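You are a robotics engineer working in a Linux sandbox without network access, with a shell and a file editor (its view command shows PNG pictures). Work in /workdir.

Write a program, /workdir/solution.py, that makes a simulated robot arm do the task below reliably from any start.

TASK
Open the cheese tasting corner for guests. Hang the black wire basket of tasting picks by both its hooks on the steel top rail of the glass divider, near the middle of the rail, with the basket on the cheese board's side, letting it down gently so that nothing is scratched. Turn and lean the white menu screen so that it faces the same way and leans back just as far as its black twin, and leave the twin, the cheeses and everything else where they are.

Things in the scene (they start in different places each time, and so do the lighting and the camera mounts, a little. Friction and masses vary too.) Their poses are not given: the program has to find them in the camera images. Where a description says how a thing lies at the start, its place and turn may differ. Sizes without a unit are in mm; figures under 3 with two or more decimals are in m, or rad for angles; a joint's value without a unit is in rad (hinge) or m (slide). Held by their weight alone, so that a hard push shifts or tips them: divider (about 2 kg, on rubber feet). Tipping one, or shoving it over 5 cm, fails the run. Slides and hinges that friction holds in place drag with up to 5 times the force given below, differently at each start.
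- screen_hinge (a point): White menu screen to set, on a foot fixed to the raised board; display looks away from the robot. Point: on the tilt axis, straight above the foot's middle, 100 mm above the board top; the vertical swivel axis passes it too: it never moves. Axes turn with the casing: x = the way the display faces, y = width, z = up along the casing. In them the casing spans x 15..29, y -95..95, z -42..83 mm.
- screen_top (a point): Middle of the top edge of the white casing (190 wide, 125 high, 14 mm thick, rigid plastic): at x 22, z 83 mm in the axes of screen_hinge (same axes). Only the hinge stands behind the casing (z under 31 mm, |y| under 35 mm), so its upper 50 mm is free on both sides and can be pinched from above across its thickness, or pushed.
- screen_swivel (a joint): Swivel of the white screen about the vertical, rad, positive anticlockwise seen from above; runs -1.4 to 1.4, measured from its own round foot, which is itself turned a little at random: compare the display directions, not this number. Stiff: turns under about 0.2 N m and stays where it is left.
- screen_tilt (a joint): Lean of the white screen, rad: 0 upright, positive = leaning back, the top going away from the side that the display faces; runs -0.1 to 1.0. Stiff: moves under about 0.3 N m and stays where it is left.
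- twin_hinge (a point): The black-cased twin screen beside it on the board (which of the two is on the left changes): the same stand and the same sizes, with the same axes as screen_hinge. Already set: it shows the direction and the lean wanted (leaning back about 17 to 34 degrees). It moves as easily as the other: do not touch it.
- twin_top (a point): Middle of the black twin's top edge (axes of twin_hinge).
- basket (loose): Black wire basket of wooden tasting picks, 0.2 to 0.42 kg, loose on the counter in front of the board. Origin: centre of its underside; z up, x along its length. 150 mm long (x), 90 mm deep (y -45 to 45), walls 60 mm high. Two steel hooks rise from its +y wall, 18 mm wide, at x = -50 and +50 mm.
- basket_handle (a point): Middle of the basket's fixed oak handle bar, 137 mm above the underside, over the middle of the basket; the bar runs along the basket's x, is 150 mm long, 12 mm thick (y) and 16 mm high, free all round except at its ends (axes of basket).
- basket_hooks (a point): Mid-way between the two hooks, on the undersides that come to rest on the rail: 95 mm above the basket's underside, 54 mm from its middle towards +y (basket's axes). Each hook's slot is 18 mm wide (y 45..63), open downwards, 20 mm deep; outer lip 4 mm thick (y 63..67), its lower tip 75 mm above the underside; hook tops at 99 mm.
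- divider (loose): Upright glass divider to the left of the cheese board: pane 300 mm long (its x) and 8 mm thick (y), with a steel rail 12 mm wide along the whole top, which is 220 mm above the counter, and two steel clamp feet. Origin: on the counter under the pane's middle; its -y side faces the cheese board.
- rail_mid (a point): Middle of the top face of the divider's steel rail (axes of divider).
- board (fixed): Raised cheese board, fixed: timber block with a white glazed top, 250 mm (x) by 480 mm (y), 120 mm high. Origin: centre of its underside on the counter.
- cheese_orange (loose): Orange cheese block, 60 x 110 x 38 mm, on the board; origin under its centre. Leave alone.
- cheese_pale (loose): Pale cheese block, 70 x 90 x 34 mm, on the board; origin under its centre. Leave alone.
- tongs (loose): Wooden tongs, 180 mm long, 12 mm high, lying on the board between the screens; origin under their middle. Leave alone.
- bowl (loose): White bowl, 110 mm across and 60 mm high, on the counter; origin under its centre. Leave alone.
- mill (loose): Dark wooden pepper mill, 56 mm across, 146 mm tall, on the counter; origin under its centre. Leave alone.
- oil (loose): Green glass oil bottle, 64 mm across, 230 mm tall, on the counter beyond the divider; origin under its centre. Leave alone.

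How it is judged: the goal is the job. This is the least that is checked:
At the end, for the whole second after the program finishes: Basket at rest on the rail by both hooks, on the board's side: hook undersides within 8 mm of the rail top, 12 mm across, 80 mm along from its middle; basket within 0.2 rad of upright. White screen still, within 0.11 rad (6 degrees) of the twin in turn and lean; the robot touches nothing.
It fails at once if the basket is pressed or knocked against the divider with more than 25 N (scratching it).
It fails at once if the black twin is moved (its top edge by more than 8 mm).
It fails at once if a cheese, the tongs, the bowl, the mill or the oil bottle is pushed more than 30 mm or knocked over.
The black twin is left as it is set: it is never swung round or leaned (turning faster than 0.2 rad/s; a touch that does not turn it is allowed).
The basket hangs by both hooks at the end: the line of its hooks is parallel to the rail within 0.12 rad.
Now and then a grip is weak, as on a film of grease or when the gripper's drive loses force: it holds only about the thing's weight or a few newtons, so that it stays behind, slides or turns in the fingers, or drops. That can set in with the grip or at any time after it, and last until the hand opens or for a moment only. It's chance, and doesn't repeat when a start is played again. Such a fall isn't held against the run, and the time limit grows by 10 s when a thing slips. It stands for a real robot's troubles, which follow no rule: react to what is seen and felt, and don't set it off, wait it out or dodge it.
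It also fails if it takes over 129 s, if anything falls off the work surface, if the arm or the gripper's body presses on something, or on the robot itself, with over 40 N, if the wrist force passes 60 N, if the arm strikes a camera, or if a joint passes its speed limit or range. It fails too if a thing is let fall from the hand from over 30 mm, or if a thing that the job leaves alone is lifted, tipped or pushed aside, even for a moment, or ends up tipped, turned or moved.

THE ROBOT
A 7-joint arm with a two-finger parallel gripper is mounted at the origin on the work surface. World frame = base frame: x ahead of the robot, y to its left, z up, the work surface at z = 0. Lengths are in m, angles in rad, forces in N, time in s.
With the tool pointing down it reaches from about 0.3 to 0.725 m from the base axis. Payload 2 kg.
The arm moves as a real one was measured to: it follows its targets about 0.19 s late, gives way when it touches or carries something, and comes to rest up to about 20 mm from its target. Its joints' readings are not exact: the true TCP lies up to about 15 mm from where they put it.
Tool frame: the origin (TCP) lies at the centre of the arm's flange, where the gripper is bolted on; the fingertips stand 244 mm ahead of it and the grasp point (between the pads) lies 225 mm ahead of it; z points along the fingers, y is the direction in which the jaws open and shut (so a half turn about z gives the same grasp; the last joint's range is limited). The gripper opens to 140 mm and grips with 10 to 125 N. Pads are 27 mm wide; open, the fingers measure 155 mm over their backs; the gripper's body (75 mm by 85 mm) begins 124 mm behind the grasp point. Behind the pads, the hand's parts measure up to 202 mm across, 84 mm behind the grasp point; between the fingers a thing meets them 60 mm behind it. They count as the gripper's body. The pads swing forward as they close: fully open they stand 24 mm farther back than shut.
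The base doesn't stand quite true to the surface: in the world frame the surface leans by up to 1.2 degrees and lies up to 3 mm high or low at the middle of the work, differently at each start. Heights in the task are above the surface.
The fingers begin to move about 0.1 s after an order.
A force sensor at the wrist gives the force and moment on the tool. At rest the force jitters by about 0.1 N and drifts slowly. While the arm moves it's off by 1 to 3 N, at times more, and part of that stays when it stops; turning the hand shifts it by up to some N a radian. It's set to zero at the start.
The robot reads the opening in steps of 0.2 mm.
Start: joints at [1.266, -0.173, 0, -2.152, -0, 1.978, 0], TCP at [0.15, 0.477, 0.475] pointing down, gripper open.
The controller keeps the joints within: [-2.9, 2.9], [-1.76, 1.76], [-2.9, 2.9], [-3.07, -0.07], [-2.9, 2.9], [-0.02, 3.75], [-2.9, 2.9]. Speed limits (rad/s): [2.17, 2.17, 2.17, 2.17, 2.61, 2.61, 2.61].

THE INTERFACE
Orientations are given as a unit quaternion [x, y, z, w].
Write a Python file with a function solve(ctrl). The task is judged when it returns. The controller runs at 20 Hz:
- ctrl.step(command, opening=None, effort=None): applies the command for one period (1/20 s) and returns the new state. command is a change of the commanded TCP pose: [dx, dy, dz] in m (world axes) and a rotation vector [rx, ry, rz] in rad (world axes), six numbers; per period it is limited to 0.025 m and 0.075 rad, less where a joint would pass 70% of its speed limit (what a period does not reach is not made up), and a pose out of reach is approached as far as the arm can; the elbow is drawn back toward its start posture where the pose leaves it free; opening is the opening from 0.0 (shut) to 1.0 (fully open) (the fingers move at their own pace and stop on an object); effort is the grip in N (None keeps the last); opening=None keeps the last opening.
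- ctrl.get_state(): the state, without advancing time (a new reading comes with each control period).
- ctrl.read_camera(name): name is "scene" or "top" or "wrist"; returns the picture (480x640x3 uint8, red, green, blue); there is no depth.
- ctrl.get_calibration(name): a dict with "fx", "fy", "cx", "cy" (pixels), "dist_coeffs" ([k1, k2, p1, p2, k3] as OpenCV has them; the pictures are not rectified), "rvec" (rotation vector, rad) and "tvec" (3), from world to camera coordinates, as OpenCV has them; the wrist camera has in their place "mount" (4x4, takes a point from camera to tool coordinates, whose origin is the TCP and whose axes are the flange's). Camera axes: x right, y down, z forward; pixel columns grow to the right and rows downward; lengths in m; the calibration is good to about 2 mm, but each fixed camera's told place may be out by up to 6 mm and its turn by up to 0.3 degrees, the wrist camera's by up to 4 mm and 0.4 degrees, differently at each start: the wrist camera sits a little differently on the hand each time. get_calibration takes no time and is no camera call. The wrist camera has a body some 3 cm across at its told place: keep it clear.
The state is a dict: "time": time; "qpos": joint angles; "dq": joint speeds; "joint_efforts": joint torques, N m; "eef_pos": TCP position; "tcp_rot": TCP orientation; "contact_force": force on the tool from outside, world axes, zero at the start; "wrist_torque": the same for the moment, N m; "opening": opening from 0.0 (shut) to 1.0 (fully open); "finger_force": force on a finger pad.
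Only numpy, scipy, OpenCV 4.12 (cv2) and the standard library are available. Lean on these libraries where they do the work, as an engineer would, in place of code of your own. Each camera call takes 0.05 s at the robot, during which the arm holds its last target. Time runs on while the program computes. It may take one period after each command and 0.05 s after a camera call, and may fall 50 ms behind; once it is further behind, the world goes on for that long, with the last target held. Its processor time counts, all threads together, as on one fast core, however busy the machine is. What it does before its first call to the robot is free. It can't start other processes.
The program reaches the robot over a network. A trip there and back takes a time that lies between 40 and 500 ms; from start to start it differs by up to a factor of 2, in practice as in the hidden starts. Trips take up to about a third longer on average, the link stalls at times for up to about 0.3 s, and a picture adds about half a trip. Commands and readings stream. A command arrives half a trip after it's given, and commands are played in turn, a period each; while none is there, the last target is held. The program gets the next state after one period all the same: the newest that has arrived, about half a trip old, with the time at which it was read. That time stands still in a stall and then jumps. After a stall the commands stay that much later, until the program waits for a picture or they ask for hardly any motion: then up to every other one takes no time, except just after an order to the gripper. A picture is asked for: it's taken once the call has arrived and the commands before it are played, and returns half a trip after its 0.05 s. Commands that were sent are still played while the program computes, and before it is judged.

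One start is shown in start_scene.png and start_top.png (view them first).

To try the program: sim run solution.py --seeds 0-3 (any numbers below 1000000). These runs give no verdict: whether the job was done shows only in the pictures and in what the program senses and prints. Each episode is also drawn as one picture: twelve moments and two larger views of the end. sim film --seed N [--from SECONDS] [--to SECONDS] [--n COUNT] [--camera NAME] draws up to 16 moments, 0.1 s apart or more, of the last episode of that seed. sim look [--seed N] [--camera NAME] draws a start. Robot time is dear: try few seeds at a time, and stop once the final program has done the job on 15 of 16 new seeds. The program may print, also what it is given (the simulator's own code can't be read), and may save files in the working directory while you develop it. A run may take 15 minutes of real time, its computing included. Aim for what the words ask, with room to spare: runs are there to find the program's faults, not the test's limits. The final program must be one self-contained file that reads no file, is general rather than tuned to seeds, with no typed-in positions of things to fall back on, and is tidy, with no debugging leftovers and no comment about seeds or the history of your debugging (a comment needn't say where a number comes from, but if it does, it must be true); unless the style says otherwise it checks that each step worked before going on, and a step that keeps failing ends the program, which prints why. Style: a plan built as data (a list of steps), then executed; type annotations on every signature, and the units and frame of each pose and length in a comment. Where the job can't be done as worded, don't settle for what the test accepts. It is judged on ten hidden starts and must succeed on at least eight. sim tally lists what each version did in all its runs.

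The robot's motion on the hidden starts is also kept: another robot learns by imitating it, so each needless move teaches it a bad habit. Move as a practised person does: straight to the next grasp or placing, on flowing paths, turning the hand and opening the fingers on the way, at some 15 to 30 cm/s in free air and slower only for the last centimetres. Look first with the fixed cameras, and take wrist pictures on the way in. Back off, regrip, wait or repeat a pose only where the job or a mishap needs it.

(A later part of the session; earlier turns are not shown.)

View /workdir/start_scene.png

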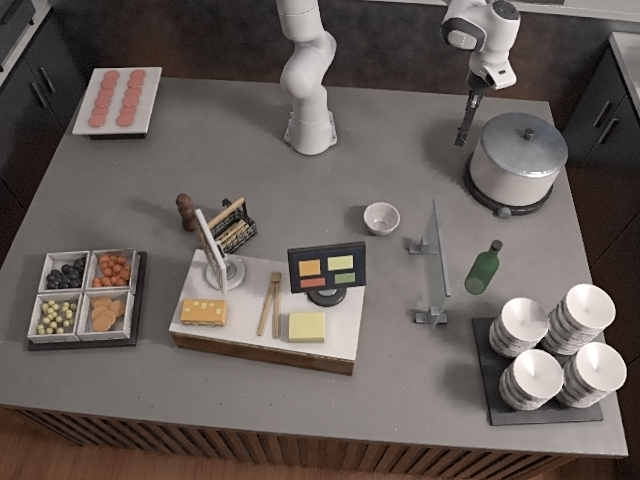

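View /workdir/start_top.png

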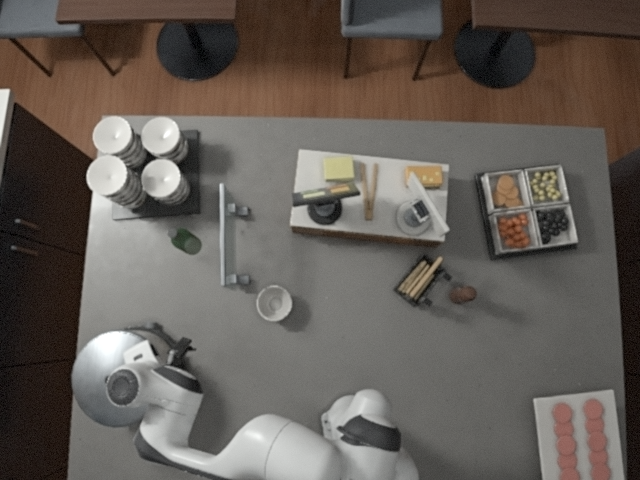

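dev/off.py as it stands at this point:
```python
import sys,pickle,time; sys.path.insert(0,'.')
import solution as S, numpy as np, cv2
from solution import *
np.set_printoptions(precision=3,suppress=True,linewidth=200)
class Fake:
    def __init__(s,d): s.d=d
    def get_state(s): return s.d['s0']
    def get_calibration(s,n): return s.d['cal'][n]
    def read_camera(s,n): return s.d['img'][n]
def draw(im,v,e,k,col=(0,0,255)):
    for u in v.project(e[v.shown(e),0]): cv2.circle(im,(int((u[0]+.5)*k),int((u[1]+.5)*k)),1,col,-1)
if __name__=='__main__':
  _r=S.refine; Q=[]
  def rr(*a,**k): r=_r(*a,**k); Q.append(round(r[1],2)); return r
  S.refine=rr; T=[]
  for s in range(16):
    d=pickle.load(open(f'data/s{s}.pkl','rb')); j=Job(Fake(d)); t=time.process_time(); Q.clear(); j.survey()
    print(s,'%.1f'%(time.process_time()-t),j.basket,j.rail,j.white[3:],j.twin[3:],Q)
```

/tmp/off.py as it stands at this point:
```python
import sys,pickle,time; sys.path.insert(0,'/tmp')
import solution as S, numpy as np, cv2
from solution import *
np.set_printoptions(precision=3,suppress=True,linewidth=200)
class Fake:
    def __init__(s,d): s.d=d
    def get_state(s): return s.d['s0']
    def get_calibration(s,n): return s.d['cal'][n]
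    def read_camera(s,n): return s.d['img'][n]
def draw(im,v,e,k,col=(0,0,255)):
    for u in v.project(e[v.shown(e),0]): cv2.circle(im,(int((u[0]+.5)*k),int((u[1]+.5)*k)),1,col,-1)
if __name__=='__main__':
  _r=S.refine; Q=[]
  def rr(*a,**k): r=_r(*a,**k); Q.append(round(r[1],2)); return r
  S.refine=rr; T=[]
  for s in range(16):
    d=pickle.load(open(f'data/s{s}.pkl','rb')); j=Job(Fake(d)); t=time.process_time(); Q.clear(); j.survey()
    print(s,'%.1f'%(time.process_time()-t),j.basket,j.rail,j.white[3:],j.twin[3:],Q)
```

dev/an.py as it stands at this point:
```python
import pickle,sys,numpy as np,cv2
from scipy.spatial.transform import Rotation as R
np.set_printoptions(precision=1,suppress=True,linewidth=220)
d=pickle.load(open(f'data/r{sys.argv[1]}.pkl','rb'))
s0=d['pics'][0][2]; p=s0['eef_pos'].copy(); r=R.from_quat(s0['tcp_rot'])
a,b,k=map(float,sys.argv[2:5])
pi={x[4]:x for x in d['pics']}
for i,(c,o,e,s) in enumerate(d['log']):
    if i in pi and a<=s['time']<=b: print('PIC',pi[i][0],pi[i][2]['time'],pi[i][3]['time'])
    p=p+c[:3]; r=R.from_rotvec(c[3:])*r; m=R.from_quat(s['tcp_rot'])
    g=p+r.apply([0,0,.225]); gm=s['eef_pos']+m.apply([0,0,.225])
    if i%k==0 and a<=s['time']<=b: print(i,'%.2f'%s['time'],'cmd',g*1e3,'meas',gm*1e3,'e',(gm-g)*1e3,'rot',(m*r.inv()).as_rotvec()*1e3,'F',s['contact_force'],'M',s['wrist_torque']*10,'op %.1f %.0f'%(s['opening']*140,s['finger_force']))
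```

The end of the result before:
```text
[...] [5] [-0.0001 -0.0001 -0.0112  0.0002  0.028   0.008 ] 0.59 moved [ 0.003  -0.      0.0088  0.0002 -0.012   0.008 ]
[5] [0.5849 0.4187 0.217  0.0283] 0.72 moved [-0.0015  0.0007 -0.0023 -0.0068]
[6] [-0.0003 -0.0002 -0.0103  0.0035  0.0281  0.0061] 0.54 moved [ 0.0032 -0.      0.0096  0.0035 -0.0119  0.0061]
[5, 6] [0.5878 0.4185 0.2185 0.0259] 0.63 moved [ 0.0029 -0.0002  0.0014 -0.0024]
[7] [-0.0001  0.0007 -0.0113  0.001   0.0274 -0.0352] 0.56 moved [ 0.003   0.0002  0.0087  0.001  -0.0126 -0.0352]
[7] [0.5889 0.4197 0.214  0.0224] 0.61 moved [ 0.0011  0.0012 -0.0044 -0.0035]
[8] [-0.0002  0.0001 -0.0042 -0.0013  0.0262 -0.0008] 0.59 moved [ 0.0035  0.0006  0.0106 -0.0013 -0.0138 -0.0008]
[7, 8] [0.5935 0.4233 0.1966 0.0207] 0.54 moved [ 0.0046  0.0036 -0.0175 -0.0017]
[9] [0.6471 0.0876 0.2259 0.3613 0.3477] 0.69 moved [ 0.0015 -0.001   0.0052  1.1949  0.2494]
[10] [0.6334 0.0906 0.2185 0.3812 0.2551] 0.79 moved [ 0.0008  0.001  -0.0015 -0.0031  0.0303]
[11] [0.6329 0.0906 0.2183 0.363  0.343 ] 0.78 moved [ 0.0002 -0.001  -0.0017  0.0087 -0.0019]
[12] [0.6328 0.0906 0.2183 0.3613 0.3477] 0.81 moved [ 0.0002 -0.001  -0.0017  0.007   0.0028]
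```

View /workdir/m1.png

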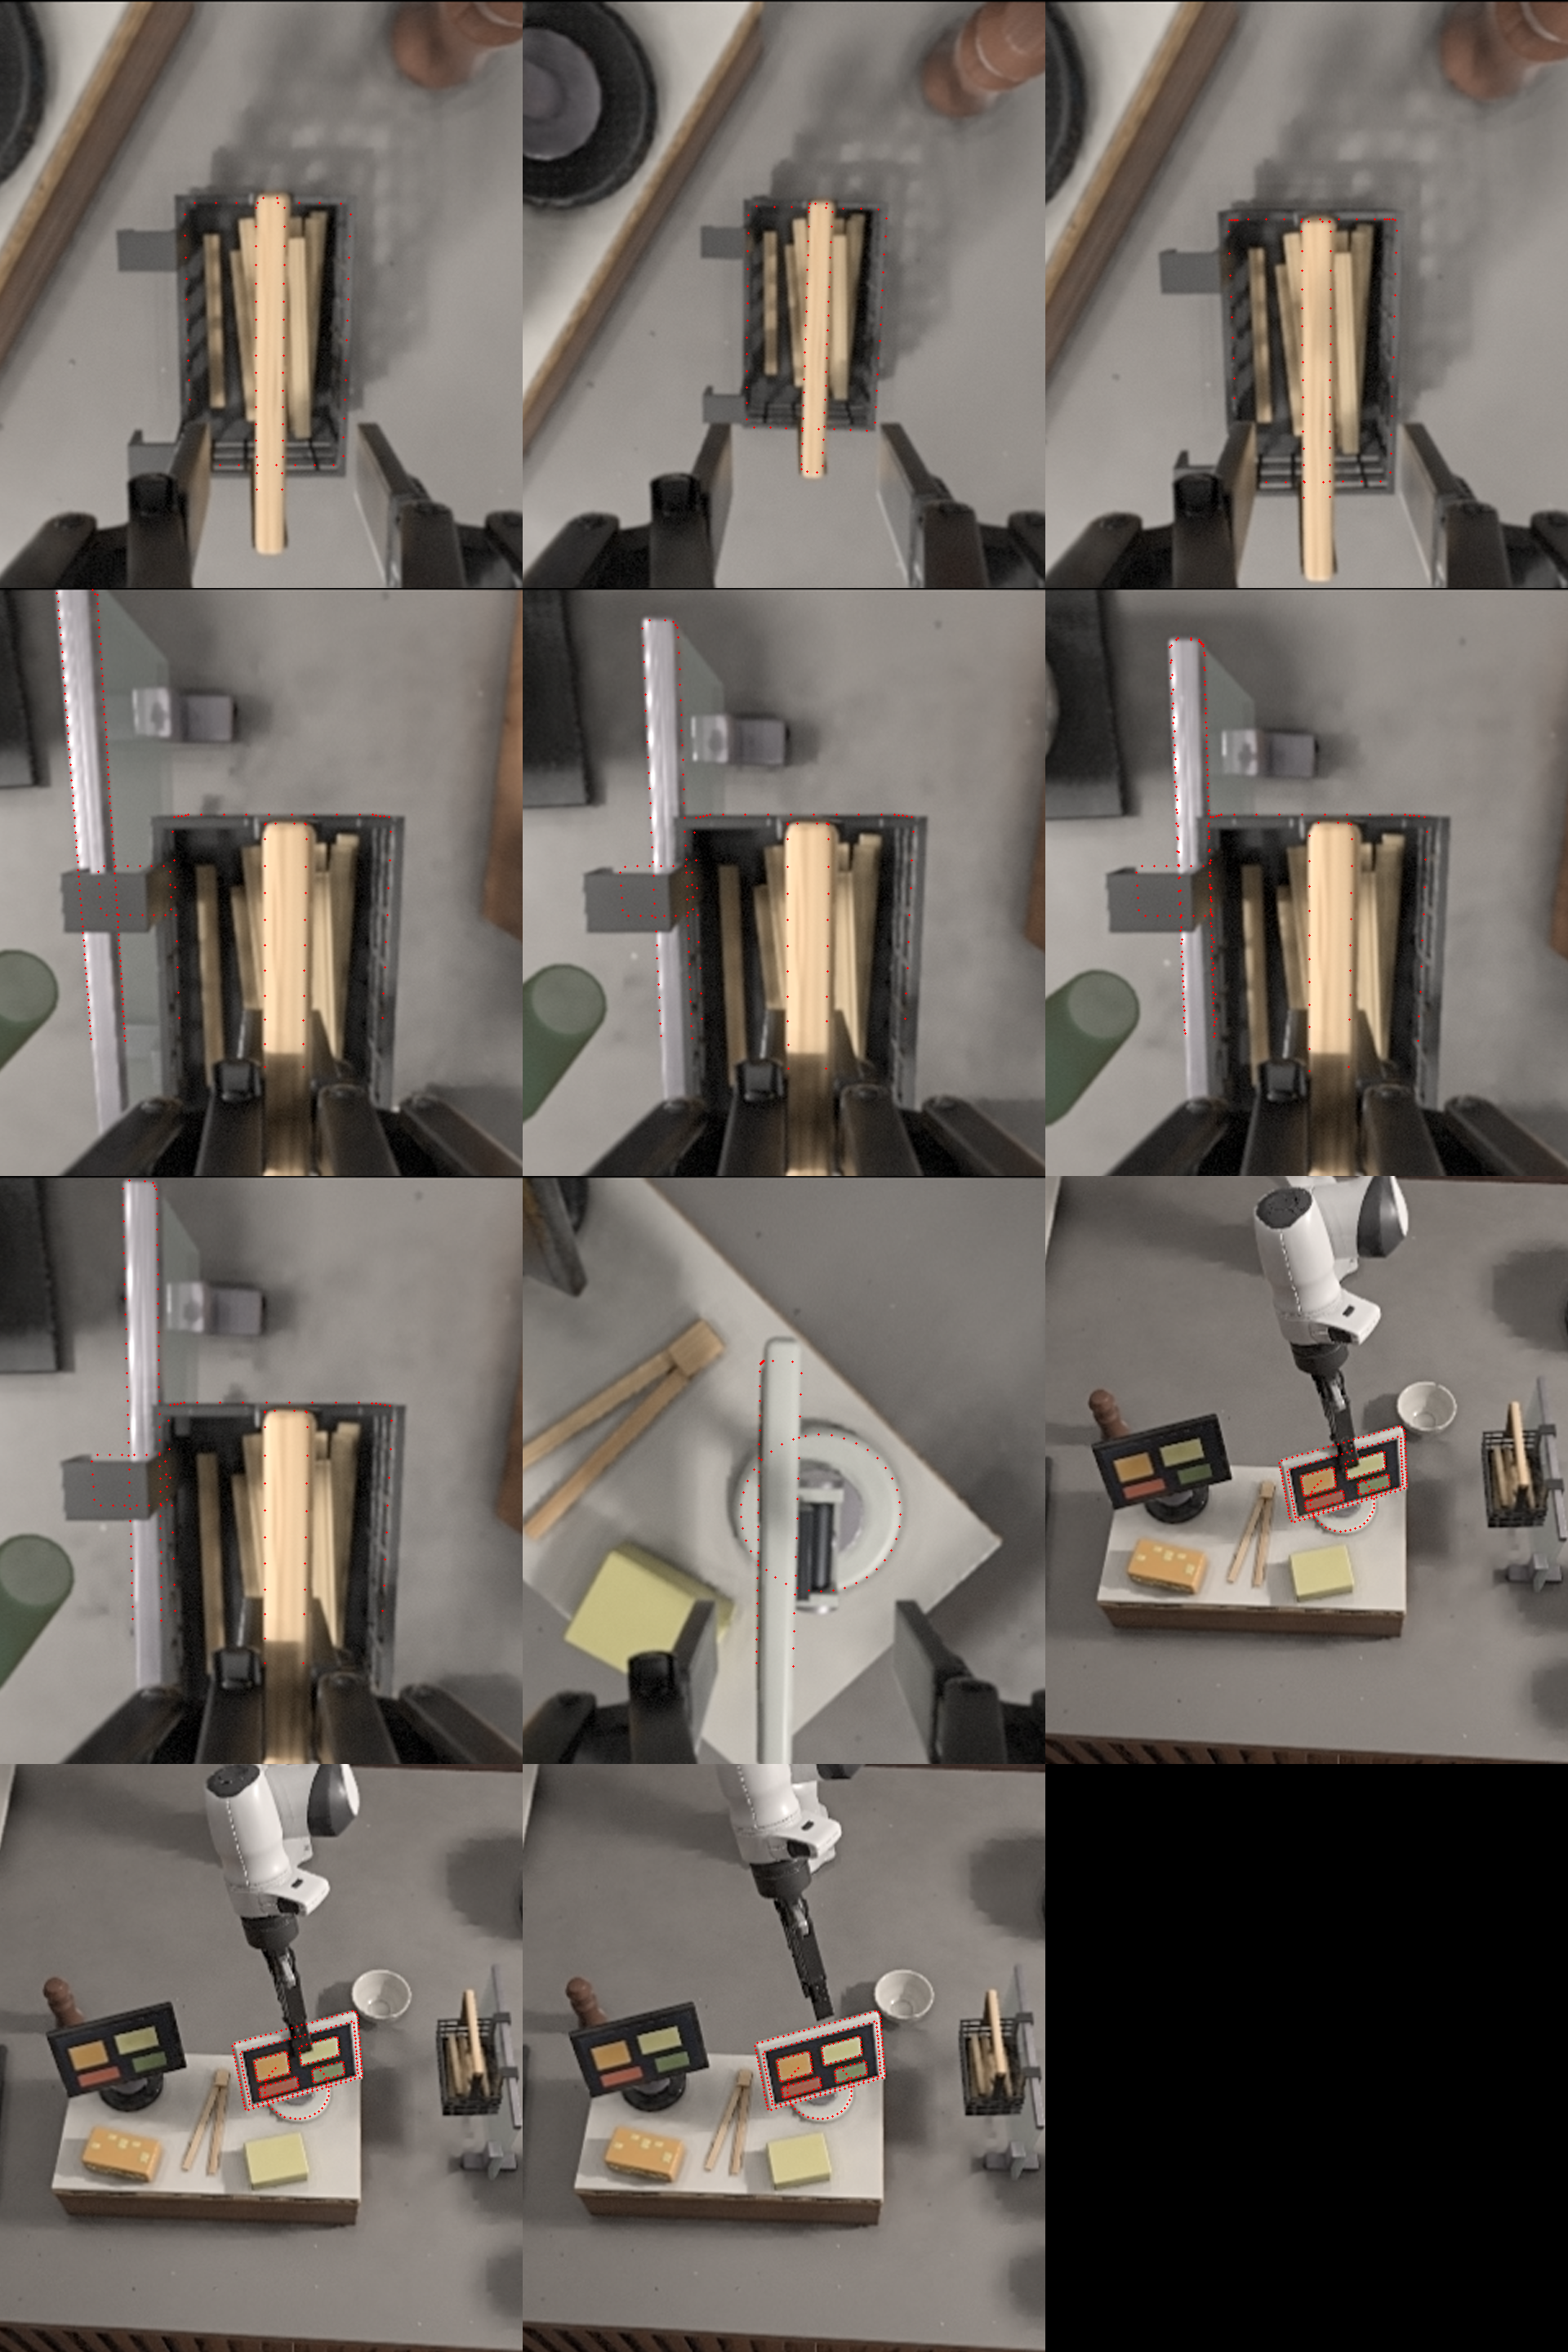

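```bash
cd /workdir; cp data/r3.pkl data/r3a.pkl; cat > dev/w.py <<'E'
import sys; sys.path.insert(0,'dev')
from off import *
def wv(d,i):
    n,im,b,a,_=d['pics'][i]
    f=Fake(dict(s0=a,cal=d['cal'],img={n:im})); r=Robot(f); r.hold=lambda *a,**k:None
    v=r.wrist_view() if n=='wrist' else r.fixed_view(n)
    c=d['cal'][n]; v.rgb=cv2.undistort(im,v.matrix,c['dist_coeffs']); return v,r
def show(v,edges,k=3,box=(40,440,160,480)):
    im=v.rgb[...,::-1].copy(); im[v.hidden>0,0]=160
    im=cv2.resize(im,None,fx=k,fy=k,interpolation=cv2.INTER_CUBIC)
    for e in edges: draw(im,v,e,k)
    return im[int(box[0]*k):int(box[1]*k),int(box[2]*k):int(box[3]*k)]
E
cat > dev/t5.py <<'E'
import sys; sys.path.insert(0,'dev')
from w import *
d=pickle.load(open('data/r3a.pkl','rb')); I=[]
M=rigid(box((-75,75),(-6,6),(129,145),3,1),*HOOKS)
for i in(2,3,5):
    v,r=wv(d,i); v.hidden[:]=0
    if i<5: p=search([v],M,grid(span(.452,.01,.001),span(-.165,.01,.001),span(0,.03,.002)),grid(span(-1.01,.03,.01)))
    else:
        h=r.pose; p=search([v],M,grid(span(h[0],.012,.001),span(h[1],.012,.001),span(h[2]-.11,.03,.002)),grid(span(h[3]+np.pi,.03,.01),[-h[4]],[-h[5]]))
    p,q=refine([v],M,p,[.02]*3+[.05]*(len(p)-3)); print(p,q,r.pose)
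    I.append(show(v,[BASKET(p)],4,(90,460,200,420)))
cv2.imwrite('m1.png',np.hstack(I))
E
python3 dev/t5.py; python3 dev/an.py 3a 8 12 2 | cut -c1-200
```

View /workdir/m1.png

```text
[ 0.453 -0.166 -0.023 -1.02 ] 0.6677760810354262 [ 0.442 -0.156  0.205  2.128 -0.014  0.012]
[ 0.454 -0.168  0.001 -1.016] 0.7101747541166195 [ 0.45  -0.151  0.296  2.151 -0.009 -0.018]
[ 0.582  0.331  0.17   6.305 -0.069 -0.069] 0.5694544950865056 [ 0.573  0.34   0.298  3.158 -0.008 -0.001]
88 8.06 cmd [ 462.5 -170.3  131.1] meas [ 449.6 -158.9  202.4] e [-12.9  11.4  71.2] rot [13.2 18.3 -7.9] F [-0.4 -0.2  0.5] M [-0.4 -0.3  0. ] op 49.9 0
90 8.17 cmd [ 462.  -170.1  121.9] meas [ 452.5 -161.4  195.3] e [-9.5  8.7 73.4] rot [11.  15.  -9.8] F [-0.4 -0.4 -0.1] M [-0.5 -0.6  0.1] op 49.9 0
92 8.24 cmd [ 461.2 -169.6  114.6] meas [ 453.7 -162.8  188.2] e [-7.5  6.8 73.6] rot [  8.8  14.4 -11.4] F [-0.5 -0.1 -0.1] M [-0.4 -0.6  0. ] op 49.9 0
94 8.37 cmd [ 460.4 -169.1  109.4] meas [ 454.6 -164.6  174.8] e [-5.8  4.5 65.5] rot [  5.4  16.2 -13.5] F [-0.6 -0.3  0.2] M [-0.4 -0.4  0. ] op 49.9 0
96 8.47 cmd [ 459.9 -168.8  105.7] meas [ 455.2 -165.7  164. ] e [-4.7  3.1 58.3] rot [  2.8  17.7 -14.3] F [-0.4 -0.  -0.1] M [-0.3 -0.4  0.1] op 49.9 0
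98 8.57 cmd [ 459.5 -168.6  104.7] meas [ 455.8 -166.6  153.4] e [-3.7  2.  48.7] rot [  0.6  18.6 -14.4] F [ 0.1  0.2 -0.5] M [-0.3 -0.5  0.1] op 49.9 0
100 8.67 cmd [ 459.3 -168.5  104.7] meas [ 456.2 -167.4  143.2] e [-3.1  1.1 38.4] rot [ -1.5  19.7 -14.2] F [-0.6  0.   0. ] M [-0.3 -0.5  0.1] op 49.9 0
102 8.76 cmd [ 459.  -168.3  105. ] meas [ 456.2 -167.8  134.1] e [-2.8  0.5 29.1] rot [ -3.4  21.2 -13.7] F [-0.5  0.2 -0.4] M [-0.3 -0.6  0.1] op 49.9 0
104 8.87 cmd [ 458.6 -168.1  104.6] meas [ 455.8 -167.9  124. ] e [-2.8  0.2 19.4] rot [ -5.4  23.9 -12.8] F [-0.9 -0.2 -0.9] M [-0.2 -0.6  0.1] op 49.9 0
106 8.97 cmd [ 458.3 -167.8  104.5] meas [ 455.  -167.6  116.1] e [-3.3  0.1 11.6] rot [ -7.2  27.1 -12. ] F [ 0.3 -0.1 -1. ] M [-0.2 -0.7  0.1] op 49.9 0
108 9.06 cmd [ 458.1 -167.5  104.4] meas [ 454.4 -167.4  110.6] e [-3.7  0.1  6.1] rot [ -8.5  29.8 -11.4] F [-0.4  0.5 -0.8] M [-0.1 -0.7 -0. ] op 49.9 0
110 9.17 cmd [ 458.  -167.3  104.5] meas [ 453.7 -167.3  106.4] e [-4.3  0.   1.8] rot [ -9.4  32.2 -10.9] F [-0.5 -0.  -0.4] M [-0.1 -0.6  0. ] op 49.9 0
112 9.27 cmd [ 458.  -167.3  104.5] meas [ 453.3 -167.3  104.8] e [-4.7 -0.1  0.3] rot [ -8.9  32.2 -11.1] F [-0.8 -0.1 -0.5] M [-0.1 -0.6  0.1] op 49.9 0
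114 9.37 cmd [ 458.  -167.3  104.5] meas [ 453.2 -167.5  104.7] e [-4.8 -0.2  0.2] rot [ -8.3  31.6 -11.4] F [-1.   0.  -0.2] M [-0.1 -0.5  0.1] op 49.9 0
116 9.45 cmd [ 458.  -167.3  104.5] meas [ 453.3 -167.7  104.9] e [-4.7 -0.4  0.3] rot [ -7.9  31.  -11.6] F [-0.7 -0.3 -0.1] M [-0.2 -0.6  0.2] op 49.9 0
118 9.57 cmd [ 458.  -167.3  104.5] meas [ 453.3 -167.6  104.9] e [-4.7 -0.3  0.3] rot [ -7.   30.2 -11.9] F [-0.6 -0.2  0. ] M [-0.2 -0.6  0.1] op 49.9 0
120 9.66 cmd [ 458.  -167.3  104.5] meas [ 453.1 -167.4  104.7] e [-4.9 -0.1  0.1] rot [ -6.1  29.7 -12.1] F [-0.6  0.  -0.2] M [-0.2 -0.5  0. ] op 49.9 0
122 9.75 cmd [ 458.  -167.3  104.5] meas [ 453.  -167.1  104.4] e [-5.   0.1 -0.2] rot [ -5.1  28.9 -12.3] F [-0.4 -0.1  0. ] M [-0.3 -0.6  0.1] op 49.9 0
124 9.86 cmd [ 458.  -167.3  104.5] meas [ 452.9 -167.   104.1] e [-5.1  0.3 -0.4] rot [ -4.3  28.3 -12.4] F [-0.8 -0.1 -0.3] M [-0.3 -0.5  0.1] op 34.0 0
126 9.97 cmd [ 458.  -167.3  104.5] meas [ 453.4 -166.8  104.2] e [-4.6  0.5 -0.3] rot [ -3.6  26.3 -12.8] F [-3.6 -1.6  3.2] M [-3.1  9.7  2.8] op 11.2 68
128 10.07 cmd [ 458.  -167.3  104.6] meas [ 453.4 -166.8  104.3] e [-4.6  0.5 -0.3] rot [ -3.3  26.  -12.5] F [-0.3  0.1 -0.4] M [ 0.2 -1.7  0.1] op 11.2 68
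130 10.17 cmd [ 458.  -167.3  105.5] meas [ 453.8 -166.6  104.4] e [-4.2  0.7 -1.2] rot [ -2.7  24.7 -12.7] F [-0.4  0.4  1.5] M [ 2.3 -1.9  0.2] op 11.2 69
132 10.27 cmd [ 457.9 -167.3  109.5] meas [ 454.1 -166.3  104.5] e [-3.7  0.9 -5. ] rot [ -2.7  23.6 -12.4] F [-0.2 -0.6 -0.8] M [-1.  -2.3 -0.1] op 11.9 8
134 10.37 cmd [ 457.  -167.2  119.6] meas [ 453.8 -166.6  104.4] e [ -3.2   0.6 -15.2] rot [ -3.1  24.1 -12.8] F [-1.2 -0.1 -0.6] M [ 0.2 -0.3  0.1] op 12.1 7
136 10.47 cmd [ 454.7 -167.   137.5] meas [ 453.3 -166.9  104.2] e [ -1.3   0.1 -33.3] rot [ -3.4  24.7 -13.5] F [-1.1 -0.  -0.5] M [ 0.1 -0.4  0. ] op 12.1 7
138 10.57 cmd [ 450.8 -166.   161.4] meas [ 453.2 -167.   104.2] e [  2.4  -1.  -57.3] rot [ -3.4  24.8 -15.4] F [-0.8 -0.1 -0.7] M [-0.3 -1.1  0.1] op 12.1 7
140 10.66 cmd [ 445.7 -163.5  188.1] meas [ 453.1 -167.1  104.2] e [  7.4  -3.6 -83.9] rot [ -3.5  24.7 -20.8] F [-0.6 -0.3 -0.8] M [-0.5 -1.5  0. ] op 12.1 7
142 10.76 cmd [ 440.3 -157.8  214.5] meas [ 453.1 -167.1  104.2] e [  12.8   -9.3 -110.3] rot [ -3.7  24.4 -32.6] F [-0.8 -0.1 -1.1] M [-0.2 -1.3  0. ] op 12.1 7
144 10.85 cmd [ 435.1 -147.3  238.9] meas [ 453.1 -167.1  104.3] e [  18.   -19.7 -134.6] rot [ -4.3  23.9 -54.2] F [-0.6 -0.1 -1.1] M [-0.  -1.2  0. ] op 12.1 6
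146 10.95 cmd [ 430.8 -131.4  259.9] meas [ 453.2 -167.1  104.5] e [  22.5  -35.7 -155.4] rot [ -5.1  22.7 -87.3] F [-0.9  0.2 -1.7] M [ 0.2 -0.7  0. ] op 12.1 6
148 11.07 cmd [ 427.9 -110.4  276.4] meas [ 454.5 -167.1  109. ] e [  26.5  -56.7 -167.4] rot [  -5.4   16.  -131. ] F [-0.7 -0.1 -2.6] M [-1.1  0.  -0.1] op 12.1 3
150 11.16 cmd [426.7 -85.8 288.4] meas [ 454.1 -166.2  120. ] e [  27.4  -80.3 -168.4] rot [  -1.4   14.2 -182.4] F [-0.7 -0.  -3.2] M [-0.9 -0.4 -0. ] op 11.9 6
152 11.25 cmd [427.  -59.4 296.7] meas [ 452.9 -164.2  138.7] e [  25.9 -104.8 -158. ] rot [   5.5   13.5 -236.9] F [-1.1  0.1 -2.6] M [-2.2  0.9  0. ] op 11.9 6
154 11.37 cmd [428.3 -32.2 302.5] meas [ 449.8 -160.2  170.5] e [  21.5 -128.  -132. ] rot [  13.7   10.5 -288.2] F [ 0.1 -0.4 -0.6] M [-1.5 -0.5 -0.1] op 6.4 0
156 11.47 cmd [429.3 -18.4 304.6] meas [ 446.5 -153.6  200.6] e [  17.2 -135.1 -104.1] rot [  19.3    4.1 -305.2] F [-1.  -1.1 -0.6] M [-2.  -0.5 -0.1] op 0.0 0
158 11.57 cmd [429.4 -19.3 304.6] meas [ 442.  -142.4  228.8] e [  12.6 -123.   -75.8] rot [  22.9   -1.  -282.4] F [-1.1 -0.1  0.5] M [-1.7 -0.2 -0. ] op 0.0 0
160 11.66 cmd [430.3 -24.8 304.5] meas [ 437.3 -128.8  250.6] e [   7.  -104.   -53.9] rot [  21.4   -4.3 -242. ] F [-0.2 -1.3  0.5] M [-1.5  0.1 -0. ] op 0.0 0
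162 11.77 cmd [432.4 -38.7 304.3] meas [ 432.4 -109.4  270.2] e [  0.1 -70.7 -34.1] rot [  13.8   -6.9 -166.4] F [-1.2 -1.4  0.4] M [-1.6  0.4 -0. ] op 0.0 0
164 11.87 cmd [435.7 -60.8 304. ] meas [429.9 -87.4 282.6] e [ -5.8 -26.6 -21.3] rot [  4.5  -8.8 -66.2] F [ 0.3 -0.5 -0.4] M [-1.4  0.3  0.1] op 0.0 0
166 11.95 cmd [439.7 -87.6 303.5] meas [429.5 -66.1 289.6] e [-10.2  21.6 -13.9] rot [ -0.3 -10.9  39.7] F [ 0.1  0.1 -0.4] M [-0.8  0.1 -0. ] op 0.0 0
```

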